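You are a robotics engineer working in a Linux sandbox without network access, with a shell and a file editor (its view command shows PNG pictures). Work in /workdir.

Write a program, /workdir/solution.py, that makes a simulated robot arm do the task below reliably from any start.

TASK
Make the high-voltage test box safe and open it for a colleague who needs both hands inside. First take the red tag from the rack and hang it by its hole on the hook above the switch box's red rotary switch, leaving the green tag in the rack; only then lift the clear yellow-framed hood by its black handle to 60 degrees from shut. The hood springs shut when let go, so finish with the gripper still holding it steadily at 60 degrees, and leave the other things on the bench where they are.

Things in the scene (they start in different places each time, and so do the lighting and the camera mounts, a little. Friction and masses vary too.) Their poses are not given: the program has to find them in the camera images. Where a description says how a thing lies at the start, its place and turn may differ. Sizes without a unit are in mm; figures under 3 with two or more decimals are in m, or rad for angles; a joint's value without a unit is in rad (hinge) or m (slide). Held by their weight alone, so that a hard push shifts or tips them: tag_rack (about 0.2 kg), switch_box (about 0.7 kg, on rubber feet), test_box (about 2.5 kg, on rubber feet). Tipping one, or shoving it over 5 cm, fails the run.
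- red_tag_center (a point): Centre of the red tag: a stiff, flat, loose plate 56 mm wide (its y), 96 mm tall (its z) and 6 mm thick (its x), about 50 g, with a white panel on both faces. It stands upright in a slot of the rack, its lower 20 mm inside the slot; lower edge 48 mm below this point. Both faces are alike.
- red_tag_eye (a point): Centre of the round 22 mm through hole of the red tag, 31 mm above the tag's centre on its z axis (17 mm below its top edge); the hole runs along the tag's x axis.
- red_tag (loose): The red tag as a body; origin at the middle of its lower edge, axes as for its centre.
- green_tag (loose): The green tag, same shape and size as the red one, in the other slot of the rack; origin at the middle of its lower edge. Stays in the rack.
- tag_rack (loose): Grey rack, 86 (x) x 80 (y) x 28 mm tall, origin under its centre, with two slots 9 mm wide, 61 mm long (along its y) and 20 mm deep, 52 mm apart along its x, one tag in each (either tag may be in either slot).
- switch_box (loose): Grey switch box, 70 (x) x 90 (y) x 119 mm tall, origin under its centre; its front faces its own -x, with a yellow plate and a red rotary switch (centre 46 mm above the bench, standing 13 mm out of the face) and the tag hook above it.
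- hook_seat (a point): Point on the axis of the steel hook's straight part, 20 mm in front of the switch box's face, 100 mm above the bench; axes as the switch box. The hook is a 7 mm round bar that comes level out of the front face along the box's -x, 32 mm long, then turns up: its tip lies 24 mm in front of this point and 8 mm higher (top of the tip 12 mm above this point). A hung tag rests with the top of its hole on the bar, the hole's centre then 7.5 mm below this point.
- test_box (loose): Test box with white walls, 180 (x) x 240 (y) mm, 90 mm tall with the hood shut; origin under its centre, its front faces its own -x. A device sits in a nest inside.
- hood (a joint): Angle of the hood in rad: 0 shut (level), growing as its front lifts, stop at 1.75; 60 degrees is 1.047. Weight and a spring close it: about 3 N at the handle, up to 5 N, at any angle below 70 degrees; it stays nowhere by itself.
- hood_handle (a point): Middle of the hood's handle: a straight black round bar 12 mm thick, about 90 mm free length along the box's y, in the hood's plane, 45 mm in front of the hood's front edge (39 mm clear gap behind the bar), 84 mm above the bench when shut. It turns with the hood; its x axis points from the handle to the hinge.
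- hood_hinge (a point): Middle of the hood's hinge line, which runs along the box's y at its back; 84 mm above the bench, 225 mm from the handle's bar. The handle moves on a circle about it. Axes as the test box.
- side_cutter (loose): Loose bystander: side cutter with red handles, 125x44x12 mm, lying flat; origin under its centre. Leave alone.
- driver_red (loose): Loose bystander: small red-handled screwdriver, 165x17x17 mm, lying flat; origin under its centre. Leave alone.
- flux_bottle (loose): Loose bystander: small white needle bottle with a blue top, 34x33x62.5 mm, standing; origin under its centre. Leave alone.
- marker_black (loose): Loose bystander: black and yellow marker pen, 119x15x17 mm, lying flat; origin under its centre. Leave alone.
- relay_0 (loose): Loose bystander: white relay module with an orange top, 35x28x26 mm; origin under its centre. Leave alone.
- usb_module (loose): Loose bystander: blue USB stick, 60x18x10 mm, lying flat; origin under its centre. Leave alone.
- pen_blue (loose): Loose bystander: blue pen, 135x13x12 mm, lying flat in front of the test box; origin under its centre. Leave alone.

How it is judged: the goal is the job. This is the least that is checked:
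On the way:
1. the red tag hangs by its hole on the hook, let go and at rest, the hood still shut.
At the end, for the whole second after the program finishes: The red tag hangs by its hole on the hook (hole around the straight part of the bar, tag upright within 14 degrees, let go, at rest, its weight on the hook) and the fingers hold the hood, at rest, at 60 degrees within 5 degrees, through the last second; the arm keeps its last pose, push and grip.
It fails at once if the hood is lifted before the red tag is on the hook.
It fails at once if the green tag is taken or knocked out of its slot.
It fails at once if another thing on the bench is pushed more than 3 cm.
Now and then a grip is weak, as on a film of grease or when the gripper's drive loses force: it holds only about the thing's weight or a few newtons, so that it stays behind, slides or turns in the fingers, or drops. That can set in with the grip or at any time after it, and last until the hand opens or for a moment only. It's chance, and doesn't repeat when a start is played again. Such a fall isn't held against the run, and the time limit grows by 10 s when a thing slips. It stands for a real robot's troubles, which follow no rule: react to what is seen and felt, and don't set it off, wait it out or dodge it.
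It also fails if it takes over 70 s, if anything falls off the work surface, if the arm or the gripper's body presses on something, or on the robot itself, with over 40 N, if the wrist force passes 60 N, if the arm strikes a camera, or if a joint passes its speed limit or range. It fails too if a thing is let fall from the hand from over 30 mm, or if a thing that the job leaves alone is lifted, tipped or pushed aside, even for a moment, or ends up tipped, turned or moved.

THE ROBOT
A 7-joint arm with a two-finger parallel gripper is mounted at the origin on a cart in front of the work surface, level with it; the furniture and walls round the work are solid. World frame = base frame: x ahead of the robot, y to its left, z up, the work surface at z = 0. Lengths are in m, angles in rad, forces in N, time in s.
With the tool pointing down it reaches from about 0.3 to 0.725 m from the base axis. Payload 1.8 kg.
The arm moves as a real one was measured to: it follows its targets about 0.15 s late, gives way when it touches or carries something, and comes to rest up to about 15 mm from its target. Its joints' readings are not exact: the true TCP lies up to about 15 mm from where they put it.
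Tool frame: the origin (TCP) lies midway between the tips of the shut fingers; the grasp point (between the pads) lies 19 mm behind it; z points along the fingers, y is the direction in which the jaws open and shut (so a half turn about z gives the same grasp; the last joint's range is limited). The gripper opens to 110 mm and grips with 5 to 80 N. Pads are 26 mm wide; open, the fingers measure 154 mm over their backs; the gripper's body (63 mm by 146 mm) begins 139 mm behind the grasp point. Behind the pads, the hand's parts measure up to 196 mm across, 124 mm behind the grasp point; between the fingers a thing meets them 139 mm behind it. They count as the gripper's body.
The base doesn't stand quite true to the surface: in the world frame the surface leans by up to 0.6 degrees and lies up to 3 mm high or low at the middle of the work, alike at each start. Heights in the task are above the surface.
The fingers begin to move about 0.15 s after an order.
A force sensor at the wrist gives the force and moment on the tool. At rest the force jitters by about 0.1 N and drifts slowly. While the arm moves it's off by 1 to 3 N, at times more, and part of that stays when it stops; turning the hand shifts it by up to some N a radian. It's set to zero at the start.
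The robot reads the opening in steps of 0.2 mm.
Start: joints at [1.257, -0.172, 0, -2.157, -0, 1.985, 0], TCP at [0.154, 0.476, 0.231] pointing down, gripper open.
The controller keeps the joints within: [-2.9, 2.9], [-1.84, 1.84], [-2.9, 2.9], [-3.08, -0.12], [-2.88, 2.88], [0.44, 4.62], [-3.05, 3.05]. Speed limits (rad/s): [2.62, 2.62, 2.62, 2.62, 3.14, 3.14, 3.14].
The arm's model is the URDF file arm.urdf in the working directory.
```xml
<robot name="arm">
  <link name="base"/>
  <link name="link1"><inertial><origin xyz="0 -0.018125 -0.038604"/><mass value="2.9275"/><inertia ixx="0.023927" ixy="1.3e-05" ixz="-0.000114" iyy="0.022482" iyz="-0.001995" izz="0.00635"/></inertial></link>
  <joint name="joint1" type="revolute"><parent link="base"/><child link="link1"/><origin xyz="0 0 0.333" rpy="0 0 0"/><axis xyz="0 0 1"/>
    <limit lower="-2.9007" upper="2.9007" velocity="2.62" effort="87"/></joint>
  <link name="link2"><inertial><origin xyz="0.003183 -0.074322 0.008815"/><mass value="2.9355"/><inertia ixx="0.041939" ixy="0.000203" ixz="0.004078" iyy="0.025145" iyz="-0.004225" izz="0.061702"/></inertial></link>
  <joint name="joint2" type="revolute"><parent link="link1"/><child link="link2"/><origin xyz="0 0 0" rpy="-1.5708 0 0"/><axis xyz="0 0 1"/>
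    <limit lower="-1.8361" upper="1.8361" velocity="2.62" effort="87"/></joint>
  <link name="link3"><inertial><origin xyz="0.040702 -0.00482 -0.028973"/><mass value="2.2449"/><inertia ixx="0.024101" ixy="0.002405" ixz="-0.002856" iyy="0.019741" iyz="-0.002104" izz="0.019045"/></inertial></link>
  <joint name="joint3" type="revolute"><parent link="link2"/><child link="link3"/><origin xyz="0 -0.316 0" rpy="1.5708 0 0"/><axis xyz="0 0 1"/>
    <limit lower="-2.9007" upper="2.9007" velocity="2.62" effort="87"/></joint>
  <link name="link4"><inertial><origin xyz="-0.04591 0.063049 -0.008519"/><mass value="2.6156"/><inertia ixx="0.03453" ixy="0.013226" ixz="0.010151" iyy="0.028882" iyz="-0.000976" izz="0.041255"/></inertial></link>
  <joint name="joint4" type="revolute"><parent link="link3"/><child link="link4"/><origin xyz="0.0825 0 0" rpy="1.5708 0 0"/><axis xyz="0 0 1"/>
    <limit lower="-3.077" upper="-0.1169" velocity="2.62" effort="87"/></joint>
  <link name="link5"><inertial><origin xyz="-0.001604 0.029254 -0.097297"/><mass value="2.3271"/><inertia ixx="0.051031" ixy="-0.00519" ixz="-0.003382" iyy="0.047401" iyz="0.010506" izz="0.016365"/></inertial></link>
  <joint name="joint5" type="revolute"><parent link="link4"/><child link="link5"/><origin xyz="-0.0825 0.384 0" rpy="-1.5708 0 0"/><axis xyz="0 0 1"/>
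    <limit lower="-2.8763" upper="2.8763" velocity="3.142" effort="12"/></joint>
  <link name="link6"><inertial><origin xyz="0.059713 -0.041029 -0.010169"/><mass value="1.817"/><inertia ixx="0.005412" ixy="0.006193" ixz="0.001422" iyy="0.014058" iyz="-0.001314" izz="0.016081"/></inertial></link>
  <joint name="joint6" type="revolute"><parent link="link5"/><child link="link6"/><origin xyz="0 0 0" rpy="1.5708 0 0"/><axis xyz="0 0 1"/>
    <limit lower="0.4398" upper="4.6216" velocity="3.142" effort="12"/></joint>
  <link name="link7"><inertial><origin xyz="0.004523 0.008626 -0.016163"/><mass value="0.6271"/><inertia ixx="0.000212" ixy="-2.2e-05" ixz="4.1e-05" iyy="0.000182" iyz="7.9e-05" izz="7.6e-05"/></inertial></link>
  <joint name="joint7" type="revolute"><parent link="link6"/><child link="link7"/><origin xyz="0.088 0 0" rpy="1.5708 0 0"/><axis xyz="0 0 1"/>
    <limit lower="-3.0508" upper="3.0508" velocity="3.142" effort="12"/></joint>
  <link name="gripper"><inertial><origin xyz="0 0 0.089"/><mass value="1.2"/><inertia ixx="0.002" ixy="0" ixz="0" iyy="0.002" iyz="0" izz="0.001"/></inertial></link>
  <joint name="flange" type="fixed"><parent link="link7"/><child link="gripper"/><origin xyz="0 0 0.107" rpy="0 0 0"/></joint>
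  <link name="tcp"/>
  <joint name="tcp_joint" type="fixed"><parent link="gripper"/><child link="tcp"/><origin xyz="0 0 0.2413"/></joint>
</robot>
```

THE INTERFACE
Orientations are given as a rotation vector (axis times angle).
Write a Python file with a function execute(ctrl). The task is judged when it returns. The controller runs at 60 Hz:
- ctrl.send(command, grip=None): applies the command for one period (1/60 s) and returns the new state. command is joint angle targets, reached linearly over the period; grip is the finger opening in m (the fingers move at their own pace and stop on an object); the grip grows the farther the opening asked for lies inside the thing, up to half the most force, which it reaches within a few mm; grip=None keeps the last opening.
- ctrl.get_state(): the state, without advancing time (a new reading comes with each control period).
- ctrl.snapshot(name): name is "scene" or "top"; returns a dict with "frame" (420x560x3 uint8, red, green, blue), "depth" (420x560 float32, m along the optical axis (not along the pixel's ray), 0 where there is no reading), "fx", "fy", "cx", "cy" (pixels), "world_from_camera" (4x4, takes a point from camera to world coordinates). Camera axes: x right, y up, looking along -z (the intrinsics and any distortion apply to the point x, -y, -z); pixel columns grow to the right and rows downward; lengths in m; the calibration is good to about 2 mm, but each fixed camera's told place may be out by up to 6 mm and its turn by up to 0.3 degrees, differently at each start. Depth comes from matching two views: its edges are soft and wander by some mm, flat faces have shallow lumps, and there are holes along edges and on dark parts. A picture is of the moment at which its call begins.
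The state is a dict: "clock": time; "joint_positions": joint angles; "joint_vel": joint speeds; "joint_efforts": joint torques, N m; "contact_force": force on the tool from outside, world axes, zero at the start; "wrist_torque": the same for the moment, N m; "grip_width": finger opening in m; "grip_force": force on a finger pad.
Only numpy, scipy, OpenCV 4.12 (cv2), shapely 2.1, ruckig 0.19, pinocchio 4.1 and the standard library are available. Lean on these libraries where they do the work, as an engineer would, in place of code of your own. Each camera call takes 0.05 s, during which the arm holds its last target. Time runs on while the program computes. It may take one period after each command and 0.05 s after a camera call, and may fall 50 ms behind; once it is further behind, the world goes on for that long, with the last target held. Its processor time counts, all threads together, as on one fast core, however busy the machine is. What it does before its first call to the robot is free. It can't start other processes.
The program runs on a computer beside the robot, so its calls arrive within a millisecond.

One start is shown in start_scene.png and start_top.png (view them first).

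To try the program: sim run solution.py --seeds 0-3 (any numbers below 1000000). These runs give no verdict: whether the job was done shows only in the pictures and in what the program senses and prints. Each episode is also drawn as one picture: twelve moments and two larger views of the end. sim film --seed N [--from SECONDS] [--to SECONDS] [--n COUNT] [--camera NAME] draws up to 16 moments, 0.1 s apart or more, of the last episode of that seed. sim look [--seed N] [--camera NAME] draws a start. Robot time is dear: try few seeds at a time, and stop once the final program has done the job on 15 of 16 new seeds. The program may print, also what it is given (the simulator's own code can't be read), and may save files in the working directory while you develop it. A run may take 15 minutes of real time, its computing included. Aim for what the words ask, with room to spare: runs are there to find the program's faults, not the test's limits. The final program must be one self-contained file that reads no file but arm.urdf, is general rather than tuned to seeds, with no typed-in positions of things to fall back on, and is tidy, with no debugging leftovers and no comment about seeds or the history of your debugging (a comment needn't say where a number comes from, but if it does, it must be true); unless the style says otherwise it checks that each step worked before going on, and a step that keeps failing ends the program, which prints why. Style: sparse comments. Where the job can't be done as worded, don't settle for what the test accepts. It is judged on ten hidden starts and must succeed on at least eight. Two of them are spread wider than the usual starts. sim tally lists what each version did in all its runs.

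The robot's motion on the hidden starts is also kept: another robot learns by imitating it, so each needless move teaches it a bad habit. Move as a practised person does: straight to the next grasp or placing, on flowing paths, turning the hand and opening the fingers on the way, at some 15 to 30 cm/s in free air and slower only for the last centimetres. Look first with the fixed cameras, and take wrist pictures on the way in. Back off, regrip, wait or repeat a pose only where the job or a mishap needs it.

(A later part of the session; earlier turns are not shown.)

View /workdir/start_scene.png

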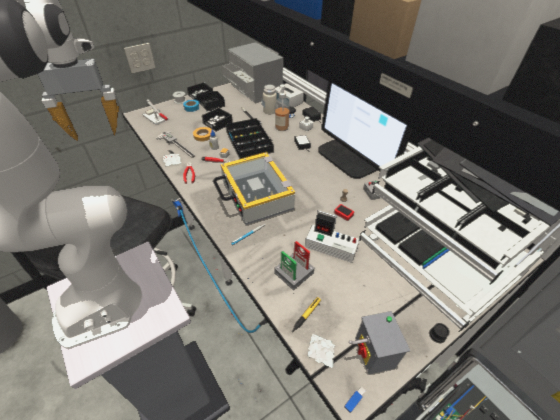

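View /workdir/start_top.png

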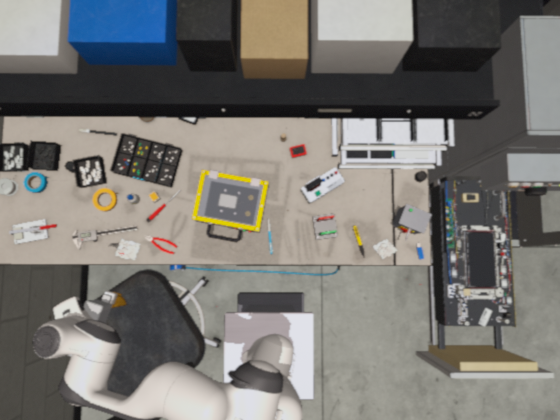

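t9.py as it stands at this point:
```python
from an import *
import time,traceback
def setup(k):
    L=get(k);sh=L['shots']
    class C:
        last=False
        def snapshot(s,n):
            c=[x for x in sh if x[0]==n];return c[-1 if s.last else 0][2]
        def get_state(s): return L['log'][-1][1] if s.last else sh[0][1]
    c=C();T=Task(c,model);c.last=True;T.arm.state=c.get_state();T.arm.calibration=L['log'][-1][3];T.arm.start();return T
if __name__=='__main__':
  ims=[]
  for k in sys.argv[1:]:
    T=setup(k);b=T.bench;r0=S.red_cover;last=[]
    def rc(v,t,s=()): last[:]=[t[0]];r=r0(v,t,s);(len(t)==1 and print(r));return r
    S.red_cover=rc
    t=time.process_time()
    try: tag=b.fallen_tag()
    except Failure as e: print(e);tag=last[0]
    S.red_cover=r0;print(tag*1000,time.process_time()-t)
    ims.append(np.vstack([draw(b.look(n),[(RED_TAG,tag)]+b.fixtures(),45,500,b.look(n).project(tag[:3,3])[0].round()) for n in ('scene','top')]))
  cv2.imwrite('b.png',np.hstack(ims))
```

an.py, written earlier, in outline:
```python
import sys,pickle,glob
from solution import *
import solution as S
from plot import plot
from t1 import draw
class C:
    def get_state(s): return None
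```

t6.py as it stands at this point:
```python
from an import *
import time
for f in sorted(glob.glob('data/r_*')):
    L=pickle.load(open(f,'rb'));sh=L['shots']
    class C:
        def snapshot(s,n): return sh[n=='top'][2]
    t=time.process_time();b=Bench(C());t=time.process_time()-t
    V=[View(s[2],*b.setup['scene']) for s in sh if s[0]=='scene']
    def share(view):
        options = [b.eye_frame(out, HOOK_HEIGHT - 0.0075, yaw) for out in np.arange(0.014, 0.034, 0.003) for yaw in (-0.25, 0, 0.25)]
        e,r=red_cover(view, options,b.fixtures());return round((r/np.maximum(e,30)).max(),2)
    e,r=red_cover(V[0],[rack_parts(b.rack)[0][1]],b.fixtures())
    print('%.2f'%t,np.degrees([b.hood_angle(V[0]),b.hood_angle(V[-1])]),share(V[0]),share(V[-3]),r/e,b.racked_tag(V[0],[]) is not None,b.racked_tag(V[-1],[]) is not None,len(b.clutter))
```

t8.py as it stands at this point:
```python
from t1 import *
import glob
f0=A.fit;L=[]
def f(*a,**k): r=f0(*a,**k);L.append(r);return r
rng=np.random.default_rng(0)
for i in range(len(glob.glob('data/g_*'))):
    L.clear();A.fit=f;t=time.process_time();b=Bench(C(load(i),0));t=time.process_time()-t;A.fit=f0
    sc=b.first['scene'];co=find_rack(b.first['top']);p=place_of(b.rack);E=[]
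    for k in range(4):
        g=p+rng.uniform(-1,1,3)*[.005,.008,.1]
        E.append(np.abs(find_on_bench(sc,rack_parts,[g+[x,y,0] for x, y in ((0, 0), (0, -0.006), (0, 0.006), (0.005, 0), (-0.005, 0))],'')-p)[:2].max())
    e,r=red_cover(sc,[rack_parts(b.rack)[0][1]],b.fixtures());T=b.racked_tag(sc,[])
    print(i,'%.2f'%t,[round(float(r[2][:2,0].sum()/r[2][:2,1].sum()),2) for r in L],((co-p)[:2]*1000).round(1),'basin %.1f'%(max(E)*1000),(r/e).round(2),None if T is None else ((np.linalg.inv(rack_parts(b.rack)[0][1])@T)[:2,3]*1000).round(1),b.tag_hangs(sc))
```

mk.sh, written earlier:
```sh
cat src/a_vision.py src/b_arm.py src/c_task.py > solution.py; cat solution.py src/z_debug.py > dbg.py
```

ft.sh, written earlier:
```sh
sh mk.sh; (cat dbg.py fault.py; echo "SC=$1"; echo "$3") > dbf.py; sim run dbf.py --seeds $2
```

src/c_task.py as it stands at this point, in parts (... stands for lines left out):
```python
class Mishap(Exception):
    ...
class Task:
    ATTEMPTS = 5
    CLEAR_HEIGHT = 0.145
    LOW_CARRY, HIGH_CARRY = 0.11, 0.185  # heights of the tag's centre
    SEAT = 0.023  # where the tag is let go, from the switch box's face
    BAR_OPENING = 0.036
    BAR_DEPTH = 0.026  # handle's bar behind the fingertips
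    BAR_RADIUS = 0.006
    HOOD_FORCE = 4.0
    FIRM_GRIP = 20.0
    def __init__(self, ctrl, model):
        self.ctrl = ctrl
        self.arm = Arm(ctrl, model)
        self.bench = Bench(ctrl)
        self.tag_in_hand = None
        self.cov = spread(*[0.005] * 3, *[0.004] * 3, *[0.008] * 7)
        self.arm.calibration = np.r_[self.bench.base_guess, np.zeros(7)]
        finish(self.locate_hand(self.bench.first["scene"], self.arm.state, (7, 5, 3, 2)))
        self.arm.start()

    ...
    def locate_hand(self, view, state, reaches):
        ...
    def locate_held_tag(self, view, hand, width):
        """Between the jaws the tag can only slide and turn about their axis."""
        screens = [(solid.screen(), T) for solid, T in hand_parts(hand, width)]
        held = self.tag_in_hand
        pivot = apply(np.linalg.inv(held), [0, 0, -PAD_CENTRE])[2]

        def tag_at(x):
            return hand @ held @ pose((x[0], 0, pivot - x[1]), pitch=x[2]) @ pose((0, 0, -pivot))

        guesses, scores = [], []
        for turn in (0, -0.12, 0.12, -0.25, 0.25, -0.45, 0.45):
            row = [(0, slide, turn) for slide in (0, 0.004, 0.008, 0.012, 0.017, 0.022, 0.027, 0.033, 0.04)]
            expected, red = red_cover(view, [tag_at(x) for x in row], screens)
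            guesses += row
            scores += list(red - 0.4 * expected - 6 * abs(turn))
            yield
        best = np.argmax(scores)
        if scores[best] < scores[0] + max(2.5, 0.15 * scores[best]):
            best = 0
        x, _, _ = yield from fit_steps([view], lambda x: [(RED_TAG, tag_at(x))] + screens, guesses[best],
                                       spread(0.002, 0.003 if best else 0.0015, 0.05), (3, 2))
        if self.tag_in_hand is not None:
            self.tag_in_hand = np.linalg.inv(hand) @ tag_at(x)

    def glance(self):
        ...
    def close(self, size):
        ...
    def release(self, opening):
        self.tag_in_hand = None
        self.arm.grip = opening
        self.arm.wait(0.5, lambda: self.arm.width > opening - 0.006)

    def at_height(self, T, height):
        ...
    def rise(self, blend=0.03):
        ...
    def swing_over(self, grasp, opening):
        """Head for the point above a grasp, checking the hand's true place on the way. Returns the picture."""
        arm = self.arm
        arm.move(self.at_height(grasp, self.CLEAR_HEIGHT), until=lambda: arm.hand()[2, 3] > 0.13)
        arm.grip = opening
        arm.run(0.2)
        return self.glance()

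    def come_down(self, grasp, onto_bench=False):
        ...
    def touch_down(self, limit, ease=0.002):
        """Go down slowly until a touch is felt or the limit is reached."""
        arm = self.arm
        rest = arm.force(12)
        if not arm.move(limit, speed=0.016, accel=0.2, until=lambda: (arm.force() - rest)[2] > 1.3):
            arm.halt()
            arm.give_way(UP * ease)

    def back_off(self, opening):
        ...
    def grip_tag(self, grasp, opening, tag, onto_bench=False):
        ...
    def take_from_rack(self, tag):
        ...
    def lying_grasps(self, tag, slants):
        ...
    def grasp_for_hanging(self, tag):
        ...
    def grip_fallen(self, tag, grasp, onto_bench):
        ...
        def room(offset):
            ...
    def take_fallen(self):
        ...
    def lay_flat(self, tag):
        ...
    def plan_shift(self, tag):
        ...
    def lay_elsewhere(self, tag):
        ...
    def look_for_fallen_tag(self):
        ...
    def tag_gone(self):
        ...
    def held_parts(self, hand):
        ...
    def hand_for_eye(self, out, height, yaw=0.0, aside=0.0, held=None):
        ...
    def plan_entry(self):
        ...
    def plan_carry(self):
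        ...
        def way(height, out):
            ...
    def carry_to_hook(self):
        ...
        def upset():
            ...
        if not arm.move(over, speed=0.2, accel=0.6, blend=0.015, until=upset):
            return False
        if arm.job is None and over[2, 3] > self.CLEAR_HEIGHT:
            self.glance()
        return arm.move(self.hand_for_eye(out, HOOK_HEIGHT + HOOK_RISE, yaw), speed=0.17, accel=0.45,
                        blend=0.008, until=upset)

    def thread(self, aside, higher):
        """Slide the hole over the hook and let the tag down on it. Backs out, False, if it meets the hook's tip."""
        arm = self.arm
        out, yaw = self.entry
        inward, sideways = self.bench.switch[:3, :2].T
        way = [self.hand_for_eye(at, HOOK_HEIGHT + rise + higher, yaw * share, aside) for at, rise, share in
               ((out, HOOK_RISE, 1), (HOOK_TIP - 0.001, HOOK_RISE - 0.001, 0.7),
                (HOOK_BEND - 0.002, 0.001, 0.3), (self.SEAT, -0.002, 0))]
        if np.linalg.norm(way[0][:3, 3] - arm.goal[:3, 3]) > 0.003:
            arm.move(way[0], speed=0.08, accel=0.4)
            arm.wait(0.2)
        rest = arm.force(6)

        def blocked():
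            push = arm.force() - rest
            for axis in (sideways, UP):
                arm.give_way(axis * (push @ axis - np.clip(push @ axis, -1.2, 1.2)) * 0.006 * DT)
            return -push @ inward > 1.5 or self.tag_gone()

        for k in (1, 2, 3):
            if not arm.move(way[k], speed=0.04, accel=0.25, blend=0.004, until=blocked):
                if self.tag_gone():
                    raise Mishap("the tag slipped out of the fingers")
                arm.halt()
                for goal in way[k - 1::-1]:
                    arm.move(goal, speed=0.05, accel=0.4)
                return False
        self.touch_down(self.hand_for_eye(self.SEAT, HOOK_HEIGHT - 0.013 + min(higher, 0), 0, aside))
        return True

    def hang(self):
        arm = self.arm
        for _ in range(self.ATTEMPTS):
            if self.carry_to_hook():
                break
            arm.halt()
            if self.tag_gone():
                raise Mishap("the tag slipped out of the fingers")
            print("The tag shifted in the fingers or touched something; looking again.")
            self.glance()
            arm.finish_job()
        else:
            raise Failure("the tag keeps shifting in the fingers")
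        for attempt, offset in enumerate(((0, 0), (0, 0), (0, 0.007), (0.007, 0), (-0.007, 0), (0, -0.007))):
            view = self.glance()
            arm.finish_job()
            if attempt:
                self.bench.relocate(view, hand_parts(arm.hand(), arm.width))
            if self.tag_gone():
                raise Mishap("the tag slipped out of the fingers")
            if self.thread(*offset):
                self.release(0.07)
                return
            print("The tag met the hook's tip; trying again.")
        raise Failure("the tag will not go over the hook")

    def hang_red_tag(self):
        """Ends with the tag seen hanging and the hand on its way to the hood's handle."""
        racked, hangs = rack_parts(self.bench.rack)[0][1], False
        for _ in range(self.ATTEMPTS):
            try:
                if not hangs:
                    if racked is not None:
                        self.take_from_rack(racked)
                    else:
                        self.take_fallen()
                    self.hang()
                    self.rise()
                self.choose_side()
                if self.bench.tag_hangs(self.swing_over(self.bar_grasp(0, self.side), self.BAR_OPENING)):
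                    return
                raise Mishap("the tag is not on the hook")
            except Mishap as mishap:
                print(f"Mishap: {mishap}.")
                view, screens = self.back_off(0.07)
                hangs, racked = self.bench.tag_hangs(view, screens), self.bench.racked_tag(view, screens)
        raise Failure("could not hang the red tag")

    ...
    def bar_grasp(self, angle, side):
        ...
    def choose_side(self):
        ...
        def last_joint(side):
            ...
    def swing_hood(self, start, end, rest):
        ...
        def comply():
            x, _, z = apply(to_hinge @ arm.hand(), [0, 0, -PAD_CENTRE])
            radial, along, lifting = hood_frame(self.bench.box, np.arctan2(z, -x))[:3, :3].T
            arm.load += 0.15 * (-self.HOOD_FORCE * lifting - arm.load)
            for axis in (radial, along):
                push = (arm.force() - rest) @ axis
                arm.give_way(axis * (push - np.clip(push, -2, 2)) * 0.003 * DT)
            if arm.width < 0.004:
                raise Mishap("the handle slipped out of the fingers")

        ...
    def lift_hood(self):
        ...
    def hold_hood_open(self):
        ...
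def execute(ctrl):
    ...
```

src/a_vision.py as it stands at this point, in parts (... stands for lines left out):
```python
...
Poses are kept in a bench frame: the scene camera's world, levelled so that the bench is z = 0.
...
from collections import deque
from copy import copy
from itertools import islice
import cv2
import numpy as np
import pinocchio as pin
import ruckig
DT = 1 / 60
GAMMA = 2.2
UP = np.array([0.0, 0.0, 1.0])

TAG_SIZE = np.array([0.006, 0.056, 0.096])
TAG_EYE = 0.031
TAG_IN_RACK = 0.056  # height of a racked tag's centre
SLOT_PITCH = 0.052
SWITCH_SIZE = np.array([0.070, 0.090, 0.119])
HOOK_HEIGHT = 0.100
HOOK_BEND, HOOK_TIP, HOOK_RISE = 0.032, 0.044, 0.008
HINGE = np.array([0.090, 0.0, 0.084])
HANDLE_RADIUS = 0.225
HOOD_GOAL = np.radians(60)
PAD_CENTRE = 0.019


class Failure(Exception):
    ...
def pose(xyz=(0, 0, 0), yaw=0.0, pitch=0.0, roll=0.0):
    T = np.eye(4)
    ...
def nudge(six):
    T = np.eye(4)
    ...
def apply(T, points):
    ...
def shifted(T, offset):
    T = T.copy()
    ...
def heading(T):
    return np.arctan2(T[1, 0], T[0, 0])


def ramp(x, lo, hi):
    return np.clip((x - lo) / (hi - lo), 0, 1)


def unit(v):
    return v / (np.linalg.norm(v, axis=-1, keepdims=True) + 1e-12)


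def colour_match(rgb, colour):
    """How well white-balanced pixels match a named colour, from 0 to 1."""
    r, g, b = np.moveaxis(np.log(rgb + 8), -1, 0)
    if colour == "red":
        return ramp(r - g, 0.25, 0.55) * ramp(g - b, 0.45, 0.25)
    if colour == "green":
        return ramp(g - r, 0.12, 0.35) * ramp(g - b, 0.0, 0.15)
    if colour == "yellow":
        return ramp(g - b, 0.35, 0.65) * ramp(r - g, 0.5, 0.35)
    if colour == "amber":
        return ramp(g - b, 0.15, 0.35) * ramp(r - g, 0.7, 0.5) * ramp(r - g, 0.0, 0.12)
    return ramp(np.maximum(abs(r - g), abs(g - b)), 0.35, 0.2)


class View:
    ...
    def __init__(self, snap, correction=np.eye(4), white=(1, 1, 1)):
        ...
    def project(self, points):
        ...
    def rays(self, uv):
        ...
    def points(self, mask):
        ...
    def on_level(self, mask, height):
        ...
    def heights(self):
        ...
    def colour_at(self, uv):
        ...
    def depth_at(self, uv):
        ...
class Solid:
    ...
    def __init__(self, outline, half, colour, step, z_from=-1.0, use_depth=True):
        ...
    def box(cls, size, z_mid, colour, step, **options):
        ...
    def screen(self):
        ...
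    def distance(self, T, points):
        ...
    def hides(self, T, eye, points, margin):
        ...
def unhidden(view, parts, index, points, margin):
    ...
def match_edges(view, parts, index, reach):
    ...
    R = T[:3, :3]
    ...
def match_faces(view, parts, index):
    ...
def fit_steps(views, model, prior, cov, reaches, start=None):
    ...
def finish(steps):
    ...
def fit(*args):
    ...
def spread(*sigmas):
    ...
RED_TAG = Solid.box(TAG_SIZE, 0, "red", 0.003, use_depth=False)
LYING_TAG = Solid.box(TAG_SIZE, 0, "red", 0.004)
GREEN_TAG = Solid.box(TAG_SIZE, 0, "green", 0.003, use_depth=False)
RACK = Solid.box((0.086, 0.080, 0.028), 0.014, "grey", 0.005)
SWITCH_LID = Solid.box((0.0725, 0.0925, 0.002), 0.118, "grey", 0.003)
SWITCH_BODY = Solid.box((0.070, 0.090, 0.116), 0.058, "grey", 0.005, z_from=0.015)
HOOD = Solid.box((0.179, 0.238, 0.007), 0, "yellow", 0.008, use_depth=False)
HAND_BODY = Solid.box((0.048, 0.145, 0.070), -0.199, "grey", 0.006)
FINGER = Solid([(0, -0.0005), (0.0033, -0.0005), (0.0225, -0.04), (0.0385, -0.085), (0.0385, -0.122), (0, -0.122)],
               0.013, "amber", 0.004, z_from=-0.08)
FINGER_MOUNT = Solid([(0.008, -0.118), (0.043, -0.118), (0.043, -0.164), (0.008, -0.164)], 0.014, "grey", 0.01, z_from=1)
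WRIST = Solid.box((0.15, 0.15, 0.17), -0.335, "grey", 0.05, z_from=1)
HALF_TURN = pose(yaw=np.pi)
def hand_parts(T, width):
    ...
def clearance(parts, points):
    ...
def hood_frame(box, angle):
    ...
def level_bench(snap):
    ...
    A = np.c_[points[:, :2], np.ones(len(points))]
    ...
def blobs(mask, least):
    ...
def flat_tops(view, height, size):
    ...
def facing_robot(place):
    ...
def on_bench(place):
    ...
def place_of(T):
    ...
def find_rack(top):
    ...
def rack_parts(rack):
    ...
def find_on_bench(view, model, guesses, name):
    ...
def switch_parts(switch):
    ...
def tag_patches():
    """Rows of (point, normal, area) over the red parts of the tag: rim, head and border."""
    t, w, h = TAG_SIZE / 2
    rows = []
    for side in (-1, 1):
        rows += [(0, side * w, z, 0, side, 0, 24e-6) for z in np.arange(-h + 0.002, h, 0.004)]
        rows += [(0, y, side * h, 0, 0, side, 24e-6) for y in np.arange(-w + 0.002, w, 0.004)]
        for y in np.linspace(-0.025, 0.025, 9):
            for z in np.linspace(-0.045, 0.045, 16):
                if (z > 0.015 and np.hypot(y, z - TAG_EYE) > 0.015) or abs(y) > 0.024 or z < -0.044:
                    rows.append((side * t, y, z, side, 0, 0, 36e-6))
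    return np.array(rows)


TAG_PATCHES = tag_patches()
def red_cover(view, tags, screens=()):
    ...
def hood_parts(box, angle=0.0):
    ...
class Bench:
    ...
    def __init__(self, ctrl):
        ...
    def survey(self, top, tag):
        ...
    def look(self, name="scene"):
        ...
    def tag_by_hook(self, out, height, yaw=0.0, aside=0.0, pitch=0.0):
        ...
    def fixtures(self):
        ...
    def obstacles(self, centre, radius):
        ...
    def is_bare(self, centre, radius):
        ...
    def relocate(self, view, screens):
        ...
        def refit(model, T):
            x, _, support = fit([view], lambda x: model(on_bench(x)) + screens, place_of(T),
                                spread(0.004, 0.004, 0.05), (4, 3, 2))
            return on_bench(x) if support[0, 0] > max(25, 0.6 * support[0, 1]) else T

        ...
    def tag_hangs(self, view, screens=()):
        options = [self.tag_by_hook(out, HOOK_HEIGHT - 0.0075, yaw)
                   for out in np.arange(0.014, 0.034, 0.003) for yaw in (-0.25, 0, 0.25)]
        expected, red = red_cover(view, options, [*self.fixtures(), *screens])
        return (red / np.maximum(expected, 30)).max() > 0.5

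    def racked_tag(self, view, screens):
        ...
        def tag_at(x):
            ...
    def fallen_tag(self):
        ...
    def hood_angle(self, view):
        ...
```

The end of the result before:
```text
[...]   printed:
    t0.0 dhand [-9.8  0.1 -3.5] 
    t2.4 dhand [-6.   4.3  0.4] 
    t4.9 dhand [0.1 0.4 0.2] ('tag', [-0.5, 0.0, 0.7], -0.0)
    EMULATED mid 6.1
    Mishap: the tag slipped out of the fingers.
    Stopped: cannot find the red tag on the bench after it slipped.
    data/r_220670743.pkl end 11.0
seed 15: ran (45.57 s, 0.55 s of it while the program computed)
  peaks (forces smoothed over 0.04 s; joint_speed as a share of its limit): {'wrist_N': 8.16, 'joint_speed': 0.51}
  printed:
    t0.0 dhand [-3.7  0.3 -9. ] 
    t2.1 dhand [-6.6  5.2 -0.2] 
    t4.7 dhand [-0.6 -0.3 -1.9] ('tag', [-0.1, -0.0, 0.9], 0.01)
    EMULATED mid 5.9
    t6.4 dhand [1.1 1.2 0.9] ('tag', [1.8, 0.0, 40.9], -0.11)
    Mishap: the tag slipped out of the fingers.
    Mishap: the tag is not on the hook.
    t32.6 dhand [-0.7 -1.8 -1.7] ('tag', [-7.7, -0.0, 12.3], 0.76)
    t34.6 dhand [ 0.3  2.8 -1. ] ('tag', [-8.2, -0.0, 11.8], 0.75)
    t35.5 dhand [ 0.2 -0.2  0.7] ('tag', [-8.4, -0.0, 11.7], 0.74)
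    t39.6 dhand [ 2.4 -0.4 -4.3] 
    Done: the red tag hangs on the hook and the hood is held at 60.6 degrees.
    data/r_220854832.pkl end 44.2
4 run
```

```bash
cd /workdir; python - <<'E'
s=open('src/c_task.py').read()
a=s.index("    def thread(");b=s.index("    def hang(self)")
s=s[:a]+'''    def eye_off_seat(self):
        """How far the held tag's hole is, sideways and in height, from where it hangs on the hook."""
        eye = apply(np.linalg.inv(self.bench.switch) @ self.arm.hand() @ self.tag_in_hand, [0, 0, TAG_EYE])
        return np.hypot(eye[1], eye[2] - HUNG_EYE_HEIGHT)

    def thread(self, aside, higher):
        """Slide the hole over the hook and let the tag down on it. If that fails, back out and return False."""
        arm = self.arm
        out, yaw = self.entry
        inward, sideways = self.bench.switch[:3, :2].T
        way = [self.hand_for_eye(at, HOOK_HEIGHT + rise + higher, yaw * share, aside) for at, rise, share in
               ((out, HOOK_RISE, 1), (HOOK_TIP - 0.001, HOOK_RISE - 0.001, 0.7),
                (HOOK_BEND - 0.002, 0.001, 0.3), (self.SEAT, -0.002, 0))]
        if np.linalg.norm(way[0][:3, 3] - arm.goal[:3, 3]) > 0.003:
            arm.move(way[0], speed=0.08, accel=0.4)
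            arm.wait(0.2)
        rest = arm.force(6)

        def blocked():
            push = arm.force() - rest
            for axis in (sideways, UP):
                arm.give_way(axis * beyond(push @ axis, 1.2) * 0.006 * DT)
            if self.tag_gone():
                raise Mishap("the tag slipped out of the fingers")
            return -push @ inward > 1.5

        def back_out(goals):
            arm.halt()
            self.threaded = False
            for goal in reversed(goals):
                arm.move(goal, speed=0.05, accel=0.4, blend=0.002)
            arm.run()
            return False

        for k in (1, 2, 3):
            if not arm.move(way[k], speed=0.04, accel=0.25, blend=0.004, until=blocked):
                return back_out(way[:k])
            self.threaded = True
        felt = self.touch_down(self.hand_for_eye(self.SEAT, HUNG_EYE_HEIGHT - 0.005 + min(higher, 0), 0, aside))
        if felt and self.eye_off_seat() < 0.004:
            return True
        self.glance()
        arm.finish_job()
        return self.tag_gone() or self.eye_off_seat() < 0.014 or back_out(way)

'''+s[b:]
s=s.replace('''        """Go down slowly until a touch is felt or the limit is reached."""''','''        """Go down slowly, no further than the limit. True if a touch was felt."""''')
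s=s.replace('''        if not arm.move(limit, speed=0.016, accel=0.2, until=lambda: (arm.force() - rest)[2] > 1.3):
            arm.halt()
            arm.give_way(UP * ease)
''','''        if arm.move(limit, speed=0.016, accel=0.2, until=lambda: (arm.force() - rest)[2] > 1.3):
            return False
        arm.halt()
        arm.give_way(UP * ease)
        return True
''')
s=s.replace("arm.give_way(axis * (push - np.clip(push, -2, 2)) * 0.003 * DT)","arm.give_way(axis * beyond(push, 2) * 0.003 * DT)")
s=s.replace("hangs, racked = self.bench.tag_hangs(view, screens), self.bench.racked_tag(view, screens)","self.threaded = self.threaded and self.bench.tag_hangs(view, screens)\n                racked = self.bench.racked_tag(view, screens)")
s=s.replace("racked, hangs = rack_parts(self.bench.rack)[0][1], False","racked = rack_parts(self.bench.rack)[0][1]").replace("if not hangs:","if not self.threaded:")
s=s.replace('''                raise Mishap("the tag is not on the hook")''','''                self.threaded = False
                raise Mishap("the tag is not on the hook")''')
s=s.replace("        self.tag_in_hand = None\n        self.cov","        self.tag_in_hand = None\n        self.threaded = False\n        self.entry = self.side = None\n        self.cov")
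s=s.replace("The tag met the hook's tip; trying again.","The tag missed the hook; trying again.")
s=s.replace('''        self.arm.start()
''','''        self.arm.start()
''')
s=s.replace('''        arm.move(self.at_height(grasp, self.CLEAR_HEIGHT), until=lambda: arm.hand()[2, 3] > 0.13)
''','''        arm.move(self.at_height(grasp, self.CLEAR_HEIGHT), until=lambda: arm.hand()[2, 3] > 0.13)  # clear of the tag
''')
open('src/c_task.py','w').write(s)
s=open('src/a_vision.py').read()
s=s.replace("HOOK_BEND, HOOK_TIP","HUNG_EYE_HEIGHT = 0.0925\nHOOK_BEND, HOOK_TIP").replace("HOOK_HEIGHT - 0.0075","HUNG_EYE_HEIGHT")
s=s.replace("def unit(v):","def beyond(x, limit):\n    return x - np.clip(x, -limit, limit)\n\n\ndef unit(v):")
open('src/a_vision.py','w').write(s)
E
sh ft.sh "dict(hood=.2)" 16-17 "
_pe=Task.plan_entry
def pe(s):
    s.bench.switch=s.bench.switch@pose((0,.009 if s.bench.rack[0,3]>.44 else -.013,0));return _pe(s)
Task.plan_entry=pe" | grep -v drawn;  sh ft.sh "dict(slide=.55,d=.07)" 18-19 | grep -v drawn
```

```text
seed 16: ran (24.03 s, 0.08 s of it while the program computed)
  peaks (forces smoothed over 0.04 s; joint_speed as a share of its limit): {'wrist_N': 10.54, 'joint_speed': 0.36}
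  printed:
    t0.0 dhand [-2.5  3.8 -8.1] 
    t2.3 dhand [-6.5  2.9  1.4] 
    t4.8 dhand [-0.   0.8 -0.4] ('tag', [-0.3, -0.0, 0.7], 0.01)
    t6.9 dhand [ 0.5  1.4 -0.1] ('tag', [-0.6, 0.0, 0.6], 0.02)
    The tag missed the hook; trying again.
    t8.4 dhand [0.1 0.  0.4] ('tag', [0.3, 0.0, 7.4], -0.02)
    The tag missed the hook; trying again.
    t10.6 dhand [-0.1 -0.1  0.6] ('tag', [0.4, -0.0, 7.1], -0.02)
    The tag missed the hook; trying again.
    t12.8 dhand [-0.   0.1 -0.3] ('tag', [0.4, 0.0, 6.9], -0.02)
    t15.9 dhand [ 0.2 -0.2 -0.3] ('tag', [0.1, 0.0, 6.6], -0.03)
    EMULATED hood 21.6
    Done: the red tag hangs on the hook and the hood is held at 59.1 degrees.
    data/r_221019152.pkl end 22.7
seed 17: ran (23.99 s, 0.06 s of it while the program computed)
  peaks (forces smoothed over 0.04 s; joint_speed as a share of its limit): {'wrist_N': 6.65, 'joint_speed': 0.38}
  printed:
    t0.0 dhand [ -7.6  -4.  -10.8] 
    t2.7 dhand [-5.6  8.  -0.4] 
    t5.4 dhand [-0.1 -0.1 -0.2] ('tag', [0.5, 0.0, 0.6], 0.0)
    t6.1 dhand [0.3 0.5 0. ] ('tag', [1.4, 0.0, 0.9], 0.01)
    t7.0 dhand [-1.1  0.1 -0.7] ('tag', [1.9, 0.0, 0.9], 0.01)
    t8.7 dhand [-0.1  0.1  0.1] ('tag', [1.9, 0.0, 0.9], 0.02)
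    EMULATED hood 14.4
    Mishap: the handle slipped out of the fingers.
    Done: the red tag hangs on the hook and the hood is held at 60.6 degrees.
    data/r_221008371.pkl end 22.7
2 run
seed 18: ran (18.68 s, 0.07 s of it while the program computed)
  peaks (forces smoothed over 0.04 s; joint_speed as a share of its limit): {'wrist_N': 6.04, 'joint_speed': 0.35}
  printed:
    t0.0 dhand [-1.2 -7.7 -6.3] 
    t2.3 dhand [-1.4  4.7 -5.1] 
    EMULATED slide 4.9
    t5.0 dhand [ 0.2  0.3 -1.4] ('tag', [-0.5, 0.0, 0.9], 0.0)
    t6.2 dhand [0.3 1.8 0.6] ('tag', [-1.2, 0.0, 23.5], 0.01)
    The tag shifted in the fingers or touched something; looking again.
    t6.7 dhand [ 0.3 -0.  -0.1] ('tag', [-0.8, 0.0, 23.7], 0.02)
    t7.5 dhand [ 0.5 -0.4 -0.1] ('tag', [-1.2, 0.0, 24.2], 0.02)
    t8.4 dhand [-0.1  0.7  0.2] ('tag', [-0.8, 0.0, 24.4], 0.02)
    Done: the red tag hangs on the hook and the hood is held at 61.7 degrees.
    data/r_221159994.pkl end 17.4
seed 19: ran (16.92 s, 0.07 s of it while the program computed)
  peaks (forces smoothed over 0.04 s; joint_speed as a share of its limit): {'wrist_N': 8.18, 'joint_speed': 0.28}
  printed:
    t0.0 dhand [-14.4  -2.8 -12.9] 
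    t1.9 dhand [-5.6  1.7 -1.8] 
    EMULATED slide 4.5
    t4.4 dhand [-0.4  0.  -2.5] ('tag', [0.1, 0.0, 0.7], -0.0)
    t6.4 dhand [-0.2  0.4  1.6] ('tag', [-0.0, -0.0, 13.6], -0.0)
    t8.7 dhand [-0.5 -0.2  1.1] ('tag', [0.1, 0.0, 13.8], -0.0)
    Done: the red tag hangs on the hook and the hood is held at 60.0 degrees.
    data/r_221144663.pkl end 15.6
2 run
```

```bash
cd /workdir; cat > t13.py <<'E'
from t9 import *
rows=[]
for k,a,b in (('019152',6,17),('144663',6,10)):
    L=get(k);T=setup(k);log=[l for l in L['log'] if a<l[1]['clock']<b];t=[l[1]['clock'] for l in log];sw=T.bench.switch
    h=lambda t:[e[3] for e in L['ev'] if e[3] is not None and e[0]<t+.01][-1]
    E=np.array([apply(np.linalg.inv(sw)@arm.forward(l[1]['joint_positions'],l[3])@h(l[1]['clock']),[0,0,.031]) for l in log])-[-.035,0,.1]
    rows+=[('eye',t,np.clip(E*1000,-62,20)),('F',t,np.array([l[1]['contact_force'] for l in log])@sw[:3,:3])]
    print((np.linalg.inv(sw)@L['bench']['switch'])[:2,3]*1000)
    for n,st,sn in L['shots']:
        if n=='scene' and st['clock']>8:
            v=View(sn,*T.bench.setup[n]);x,_,su=fit([v],lambda x:switch_parts(sw@on_bench(x))+[(s.screen(),X) for s,X in hand_parts(arm.forward(st['joint_positions'],L['log'][-1][3]),st['grip_width'])],np.zeros(3),spread(.004,.004,.05),(4,3,2));print('%.1f'%st['clock'],x*1000,su[:2].ravel())
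plot(rows,'a.png',W=1400,H=200)
E
python t13.py
```

View /workdir/a.png

```text
[-0.98 -0.14]
8.4 [-0.83 -0.2  16.27] [80. 83. 34. 34.]
10.6 [-1.18 -0.22 16.7 ] [77. 82. 32. 33.]
12.8 [-1.04 -0.1   8.05] [68. 70. 32. 32.]
15.9 [-1.35 -0.24 19.38] [55. 60. 32. 34.]
18.2 [ 0.08 -0.07 -1.18] [165. 171.  43.  44.]
19.3 [ 0.01 -0.05 -0.56] [165. 171.  43.  43.]
22.7 [-0.05 -0.24  2.51] [166. 171.  43.  44.]
[ 0. -0.]
8.7 [  0.18   1.28 -39.68] [77. 94. 19. 19.]
11.1 [-0.03 -0.05 -2.88] [125. 138.  32.  33.]
12.2 [-0.02  0.31 -4.94] [128. 138.  32.  33.]
15.6 [-0.06 -0.04 -4.57] [127. 138.  33.  33.]
```

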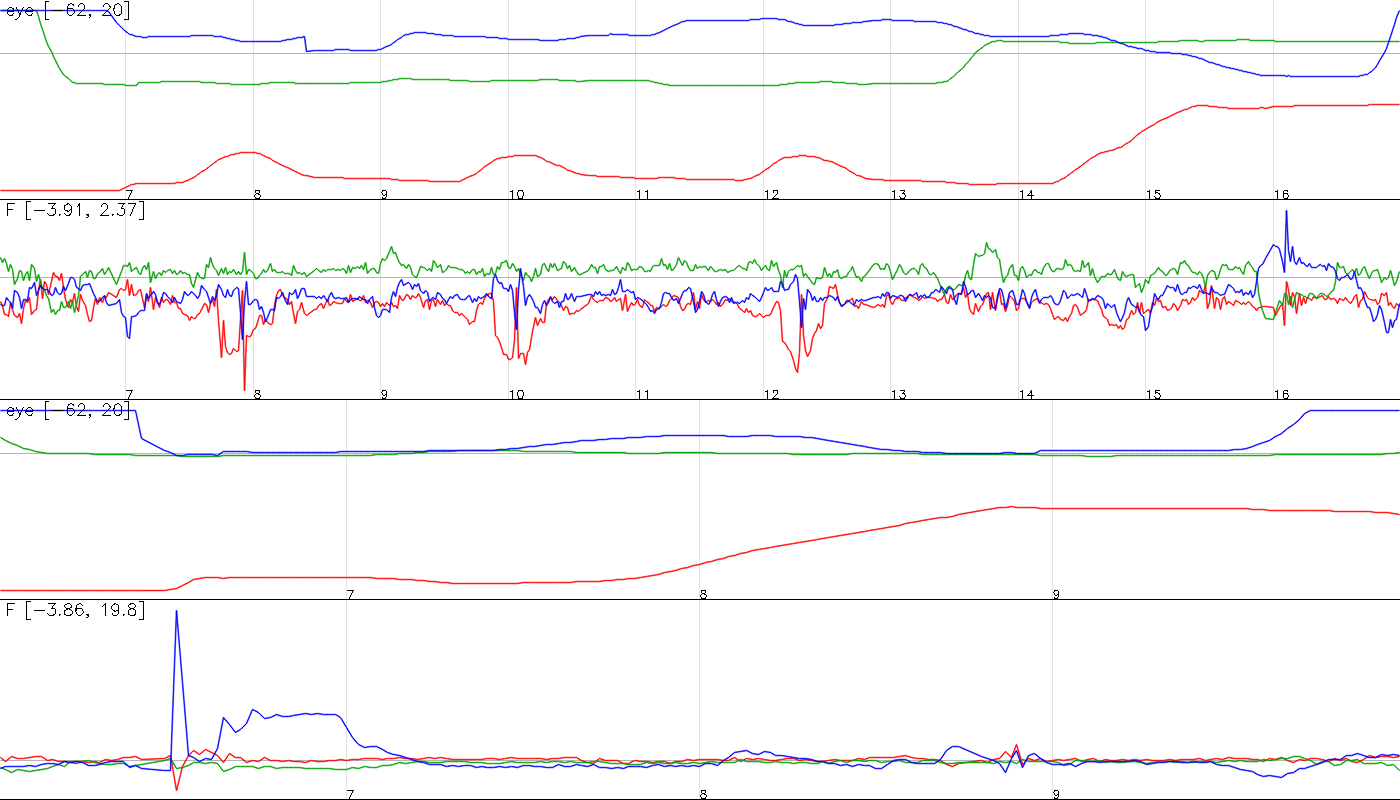

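```bash
cd /workdir; cat > t14.py <<'E'
from an import *
ims=[]
for k,ts in (('019152',(6.9,8.4,15.9)),('144663',(4.4,6.4,8.7))):
    L=get(k);r=[]
    for t in ts:
        _,T,w,h=min(L['ev'],key=lambda e:abs(e[0]-t));n,st,sn=min(L['shots'],key=lambda s:abs(s[1]['clock']-t));v=View(sn,*L['bench']['setup'][n])
        c=v.project(apply(T@h,[0,0,-.02]))[0].round();W=22;K=10
        im=cv2.resize(cv2.getRectSubPix(v.rgb.clip(0,255).astype(np.uint8),(2*W+1,2*W+1),tuple(c))[...,::-1],None,fx=K,fy=K,interpolation=cv2.INTER_NEAREST)
        P=apply(T@h,RED_TAG.edge_points);P=P[unhidden(v,hand_parts(T,w),None,P,0)]
        for p in v.project(P)[0]: cv2.circle(im,tuple(((p-c+W+.5)*K).astype(int).tolist()),1,(255,255,0),-1)
        r.append(im)
    ims.append(np.hstack(r))
cv2.imwrite('b.png',np.vstack(ims))
E
python t14.py
```

View /workdir/b.png

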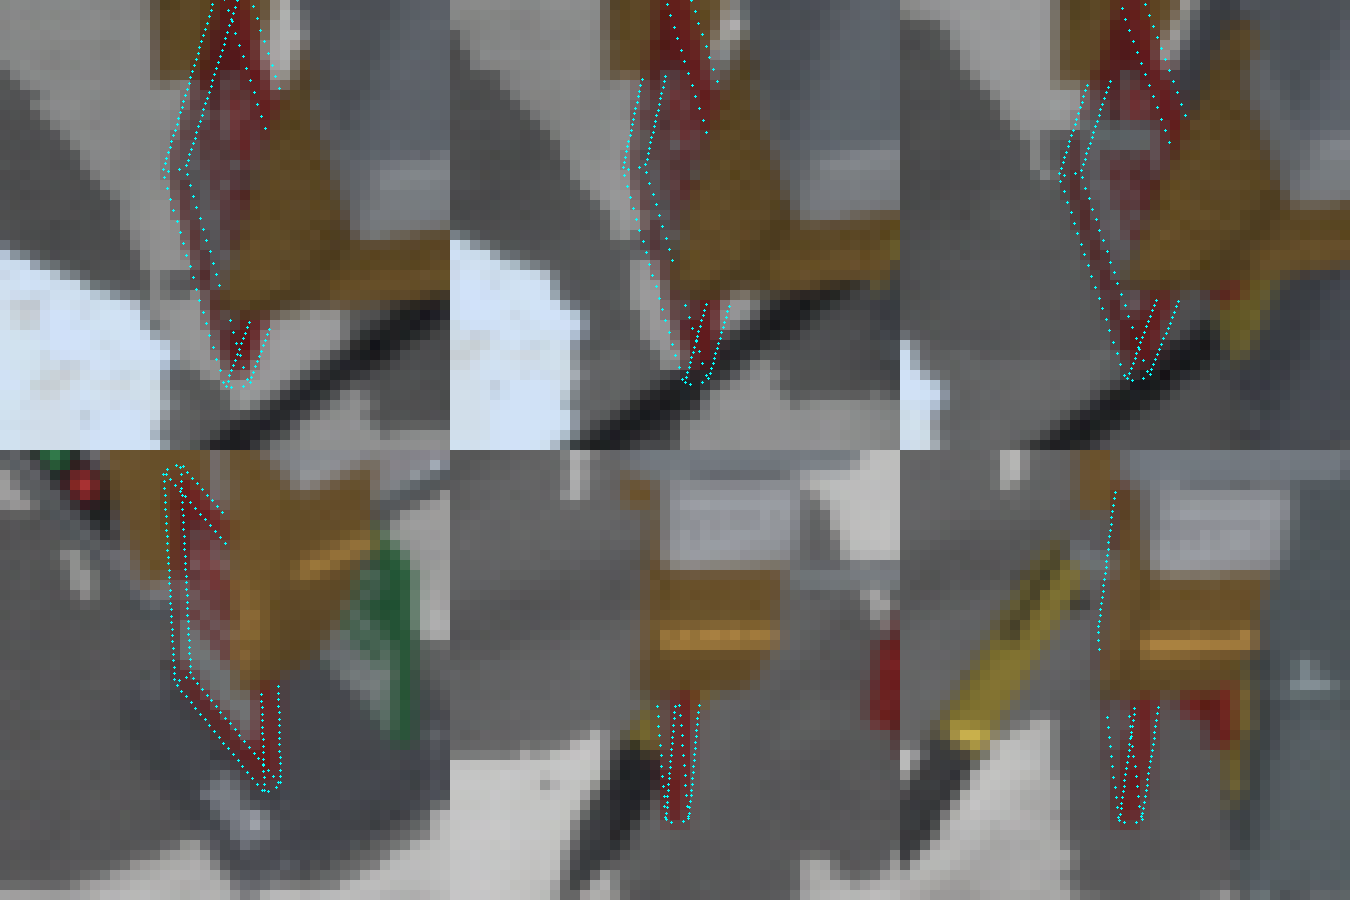

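```bash
cd /workdir; python - <<'E'
s=open('src/a_vision.py').read()
s=s.replace("return ramp(r - g, 0.25, 0.55) * ramp(g - b, 0.45, 0.25)","return ramp(r - g, 0.2, 0.5) * ramp(g - b, 0.45, 0.25) * ramp(rgb[..., 0] - rgb[..., 1], 14, 38)")
s=s.replace("spread(0.004, 0.004, 0.05), (4, 3, 2))\n            return on_bench","spread(0.006, 0.006, 0.03), (7, 5, 3, 2))\n            return on_bench")
open('src/a_vision.py','w').write(s)
E
sh mk.sh; cat > t15.py <<'E'
from an import *
sl=np.arange(-10,46,2.)/1000;R=[]
for f in sorted(glob.glob('data/r_*')):
    L=pickle.load(open(f,'rb'))
    for t,T,w,h in L['ev']:
        if h is None or h[2,2]>-.97 or w<.05: continue
        n,st,sn=min(L['shots'],key=lambda s:abs(s[1]['clock']-t));v=View(sn,*L['bench']['setup'][n])
        h0=h.copy();h0[2,3]=.001
        e,r=red_cover(v,[T@h0@pose((0,0,-x)) for x in sl],hand_parts(T,w));o=[]
        for c in (.4,.5):
            sc=r-c*e;o+=[sl[sc.argmax()]*1000,sc.max()-sc[5]]
        if h[2,3]>.004 or abs(o[0])>4: print(f[-10:-4],'%.1f'%t,'was %.1f'%(h[2,3]*1000),np.round(o,1),e[5].round())
        else: R.append(o)
print(len(R),np.mean(R,0),np.std(R,0),np.max(R,0))
E
export OMP_NUM_THREADS=1 OPENBLAS_NUM_THREADS=1; python t15.py; python t6.py | cut -c1-70 | head -12
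```

```text
619392 6.5 was 0.8 [ 8.   3.7 -2.   3.7] 144.0
619392 7.7 was 0.7 [6.  0.4 6.  0.2] 110.0
723970 6.1 was 0.6 [-6.   2.  -6.   2.4] 54.0
723970 7.3 was 0.4 [-6.   1.8 -6.   2.2] 36.0
771203 7.2 was 0.2 [-8.   1.3 -8.   1.7] 21.0
489910 9.1 was 1.3 [-6.   3.  -6.   3.4] 125.0
580485 5.0 was 0.8 [-10.    1.9 -10.    2.3] 24.0
580485 6.0 was 4.5 [10.   7.   4.   6.7] 84.0
592934 6.1 was 0.8 [-10.    3.7 -10.    4.2] 30.0
308370 4.8 was 0.7 [-6.   2.  -6.   2.2] 21.0
308370 6.3 was 28.4 [38.  26.7 36.  23.7] 83.0
413733 6.3 was 43.7 [32.  33.8 32.  31.3] 110.0
689208 4.7 was 0.7 [ -6.    2.  -10.    2.3] 21.0
689208 6.3 was 41.3 [42.  21.4 42.  17.5] 85.0
008371 6.1 was 0.9 [6.  4.3 6.  3.6] 77.0
008371 7.0 was 0.9 [-6.   1.2 -6.   1.4] 28.0
008371 8.7 was 0.9 [8.  2.6 8.  2.1] 88.0
019152 8.4 was 7.4 [8.  5.2 8.  5.2] 91.0
019152 10.6 was 7.1 [ 8.  13.5  6.  13.5] 105.0
019152 12.8 was 6.9 [ 8.  18.5  8.  18. ] 110.0
019152 15.9 was 6.6 [2.  5.5 2.  5.5] 106.0
144663 6.4 was 13.6 [14.   4.3 14.   3.5] 23.0
144663 8.7 was 13.8 [14.   4.5 14.   3.7] 25.0
159994 6.2 was 23.5 [22.  37.1 22.  35.5] 119.0
159994 6.7 was 23.7 [22.  35.1 22.  33.7] 109.0
159994 7.5 was 24.2 [24.  36.8 22.  35.3] 117.0
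159994 8.4 was 24.4 [24.  31.3 24.  30.1] 96.0
40 [-1.45  1.4  -1.7   1.47] [1.73 1.59 1.87 1.61] [4.   7.67 4.   7.73]
Traceback (most recent call last):
  File "/workdir/t6.py", line 13, in <module>
    print('%.2f'%t,np.degrees([b.hood_angle(V[0]),b.hood_angle(V[-1])]),share(V[0]),share(V[-3]),r/e,b.racked_tag(V[0],[]) is not None,b.racked_tag(V[-1],[]) is not None,len(b.clutter))
                                                                        ~~~~~^^^^^^
  File "/workdir/t6.py", line 10, in share
    options = [b.eye_frame(out, HOOK_HEIGHT - 0.0075, yaw) for out in np.arange(0.014, 0.034, 0.003) for yaw in (-0.25, 0, 0.25)]
               ^^^^^^^^^^^
AttributeError: 'Bench' object has no attribute 'eye_frame'
```

```bash
cd /workdir; python - <<'E'
s=open('src/c_task.py').read()
a=s.index("        guesses, scores = [], []");b=s.index("        x, _, _ = yield from fit_steps([view], lambda x: [(RED_TAG")
s=s[:a]+'''        slides = (0, 0.007, 0.012, 0.017, 0.022, 0.027, 0.033, 0.04)
        rows = [(0, 0), (-0.002, 0), (0.002, 0), (0, -0.05), (0, 0.05)] + [(0, turn) for turn in (-0.3, -0.15, 0.15, 0.3)]
        guesses, scores = np.array([[(x, slide, turn) for slide in slides] for x, turn in rows]), []
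        for batch in np.array_split(guesses, 5):
            expected, red = red_cover(view, [tag_at(x) for x in batch.reshape(-1, 3)], screens)
            scores += list(red - 0.4 * expected)
            yield
        scores = np.reshape(scores, guesses.shape[:2])
        moved = scores.max() > scores[:5, 0].max() + max(2.5, 0.15 * scores.max())
        guess = guesses.reshape(-1, 3)[scores.argmax()] if moved else np.zeros(3)
'''+s[b:]
s=s.replace("screens, guesses[best],","screens, guess,").replace("0.003 if best else 0.0015","0.003 if moved else 0.001")
open('src/c_task.py','w').write(s)
E
sh mk.sh; cat > t15.py <<'E'
from an import *
R=[];K=Task.__new__(Task)
for f in sorted(glob.glob('data/r_*')):
    L=pickle.load(open(f,'rb'))
    for t,T,w,h in L['ev']:
        if h is None or h[2,2]>-.97 or w<.05: continue
        n,st,sn=min(L['shots'],key=lambda s:abs(s[1]['clock']-t));v=View(sn,*L['bench']['setup'][n])
        K.tag_in_hand=pose((0,0,.001),roll=np.pi);finish(K.locate_held_tag(v,T,w));g=K.tag_in_hand;o=[*g[[0,2],3]*1000,g[0,2]]
        if h[2,3]>.004 or abs(o[1])>3 or abs(o[2])>.06: print(f[-10:-4],'%.1f'%t,'was %.1f'%(h[2,3]*1000),np.round(o,2))
        else: R.append(o)
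print(len(R),np.mean(R,0),np.std(R,0),np.abs(R).max(0))
E
export OMP_NUM_THREADS=1 OPENBLAS_NUM_THREADS=1; python t15.py; sed -i 's/eye_frame/tag_by_hook/; s/for f in sorted(glob.glob(.data.r_..)):/for f in sorted(glob.glob("data\/r_*"))[:9]:/' t6.py; python t6.py;  python t8.py | awk '{print $(NF-4),$(NF-3),$(NF-2),$(NF-1),$NF}' | grep -o '\[0\.[0-9]*\]\|None\|True' | sort | head -5
```

```text
619392 7.7 was 0.7 [1.75 6.52 0.01]
580485 6.0 was 4.5 [-1.43  8.62 -0.  ]
308370 6.3 was 28.4 [-4.12 27.87  0.12]
413733 6.3 was 43.7 [-0.64 43.6   0.1 ]
689208 6.3 was 41.3 [-4.28 35.31  0.16]
019152 8.4 was 7.4 [-0.69  0.98 -0.02]
019152 10.6 was 7.1 [ 0.4   6.88 -0.02]
019152 12.8 was 6.9 [ 0.46  6.99 -0.02]
019152 15.9 was 6.6 [ 0.1   6.59 -0.03]
144663 6.4 was 13.6 [-0.06 13.87 -0.  ]
144663 8.7 was 13.8 [ 0.67 13.62  0.01]
159994 6.2 was 23.5 [-0.73 26.02  0.01]
159994 6.7 was 23.7 [-0.68 23.81  0.02]
159994 7.5 was 24.2 [-0.76 26.92  0.02]
159994 8.4 was 24.4 [-0.48 27.03  0.02]
52 [0.28 0.99 0.  ] [0.62 0.09 0.01] [1.78 1.2  0.02]
0.41 [ 0.15 60.4 ] 0.3 0.78 [0.78] True False 18931
0.39 [ 0.01 59.03] 0.28 0.82 [0.84] True False 17493
0.29 [ 0.2  60.54] 0.3 0.87 [0.95] True False 18114
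0.29 [-0.01 59.36] 0.28 0.8 [0.72] True False 17909
0.30 [ 0.27 60.25] 0.3 0.9 [0.8] True False 18140
0.28 [ 0.11 61.01] 0.28 0.85 [0.85] True False 18071
0.30 [ 0.15 59.03] 0.29 0.77 [0.82] True False 18675
0.29 [ 0.17 60.08] 0.3 0.78 [0.76] True False 18561
0.30 [ 0.32 60.42] 0.31 0.79 [0.76] True False 18146
[0.63]
[0.65]
[0.69]
[0.72]
[0.72]
```

```bash
cd /workdir; cat > t16.py <<'E'
from t9 import *
T=setup('580485');tag=T.bench.fallen_tag();v=T.bench.look()
Y,Z=np.meshgrid(np.arange(-30,31,2.),np.arange(50,-51,-2.));P=np.stack([-3+0*Y,Y,Z],-1)/1000
c=v.colour_at(v.project(apply(tag,P))[0]);m=c[...,0]-c[...,1];m=np.clip(m/np.percentile(m,80),0,.99)
for z,r in zip(Z[:,0],m): print('%4d'%z,''.join(' .:o#'[int(x*5)] for x in r))
E
python t16.py
```

```text
  50    .......................     
  48  .:o##oo##ooo##ooo##ooo##oo:   
  46 .:###########oooo###########:  
  44 .o#########o:.  .:o#########:  
  42 .o########:.       :o#######o. 
  40 .o#######:         .o#######o. 
  38 .o######o.          :o######o  
  36 .o######:           .:######o. 
  34 .o######.            :######o. 
  32 .o######.            .o#####o  
  30 .o######:            .o#####o. 
  28 .o######:.          .:######o. 
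  26 .o######o:          .o######o  
  24 .o#######o.       ..:#######o. 
  22 .o########:.    . .:o#######o. 
  20 .o#########o:...::o#########o. 
  18 .o###########oooo###########o. 
  16 .o##########################o. 
  14 .o##########################o. 
  12 .o##########################o. 
  10 .o#o::..:....::...::...:::o#o. 
   8 .o#:                      :oo. 
   6 .##o                      :oo. 
   4 .o#o   .......:....::..   :#:. 
   2 .o#o  .ooo############o:  :oo. 
   0 :##:. :o###############:  :oo. 
  -2 :##o. :o###############:  :oo. 
  -4 :o#o  .::::::::::::::::.  :oo. 
  -6 .o#:                      :oo. 
  -8 .o#o.                     :#:. 
 -10 .o#o                      :o:. 
 -12 .o#o                      :oo. 
 -14 .o#o.                     .oo. 
 -16 .o#o                      :oo. 
 -18 .o#o                      :oo. 
 -20 .o#o.                     :#o. 
 -22 .o#:                      .oo: 
 -24 .o#o                      .oo: 
 -26 .:#o                      .oo. 
 -28  :#o.                     :#o. 
 -30  :o#o.....................o#o  
 -32  :###ooooooooooooooooooooo##o. 
 -34  :##########################:. 
 -36  :##########################:  
 -38  :##########################:  
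 -40  :##########################:  
 -42  .#########################o:  
 -44   :########################:.  
 -46   ..:oooooooo::oooo::::o::.    
 -48          ..    ..   ..         
 -50
```

```bash
cd /workdir; python - <<'E'
s=open('src/a_vision.py').read()
a=s.index("        for y in np.linspace(-0.025, 0.025, 9):");b=s.index("    return np.array(rows)\n\n\nTAG_PATCHES")
s=s[:a]+'''        for y in np.arange(-w + 0.002, w, 0.004):
            for z in np.arange(-h + 0.003, h, 0.006):
                panel = abs(y) < 0.024 and -0.032 < z < 0.010
                stripe = abs(y) < 0.019 and -0.005 < z < 0.002
                if (stripe or not panel) and np.hypot(y, z - TAG_EYE) > 0.0125:
                    rows.append((side * t, y, z, side, 0, 0, 24e-6))
'''+s[b:]
s=s.replace("rim, head and border.","all but the hole and the white panel.")
open('src/a_vision.py','w').write(s)
E
sh mk.sh; export OMP_NUM_THREADS=1 OPENBLAS_NUM_THREADS=1; python t15.py; python t6.py; python t9.py 592934 580485 | grep array
```

```text
580485 6.0 was 4.5 [-1.12  1.11  0.02]
308370 6.3 was 28.4 [-4.89 41.71  0.06]
413733 6.3 was 43.7 [-0.64 43.6   0.1 ]
689208 6.3 was 41.3 [-4.35 41.26  0.14]
019152 8.4 was 7.4 [-0.69  0.98 -0.02]
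019152 10.6 was 7.1 [-0.99  1.12 -0.02]
019152 12.8 was 6.9 [ 0.41  7.06 -0.03]
019152 15.9 was 6.6 [ 0.1   6.59 -0.03]
144663 6.4 was 13.6 [-0.06 13.87 -0.  ]
144663 8.7 was 13.8 [ 0.67 13.62  0.01]
159994 6.2 was 23.5 [-1.3  23.46  0.01]
159994 6.7 was 23.7 [-0.68 23.81  0.02]
159994 7.5 was 24.2 [-0.76 26.92  0.02]
159994 8.4 was 24.4 [-0.48 27.03  0.02]
53 [0.28 0.99 0.  ] [0.61 0.09 0.01] [1.78 1.2  0.02]
0.48 [ 0.15 60.4 ] 0.29 0.7 [0.76] True False 18931
0.41 [ 0.01 59.03] 0.24 0.75 [0.83] True False 17493
0.37 [ 0.2  60.54] 0.27 0.83 [0.89] True False 18114
0.31 [-0.01 59.36] 0.27 0.69 [0.7] True False 17909
0.32 [ 0.27 60.25] 0.27 0.76 [0.81] True False 18140
0.31 [ 0.11 61.01] 0.25 0.84 [0.81] True False 18071
0.32 [ 0.15 59.03] 0.29 0.71 [0.8] True False 18675
0.32 [ 0.17 60.08] 0.26 0.71 [0.73] True False 18561
0.30 [ 0.32 60.42] 0.26 0.73 [0.71] True False 18146
(array([88.04]), array([84.03]))
(array([90.41]), array([68.49]))
(array([524.68]), array([495.56]))
(array([227.68]), array([176.71]))
```

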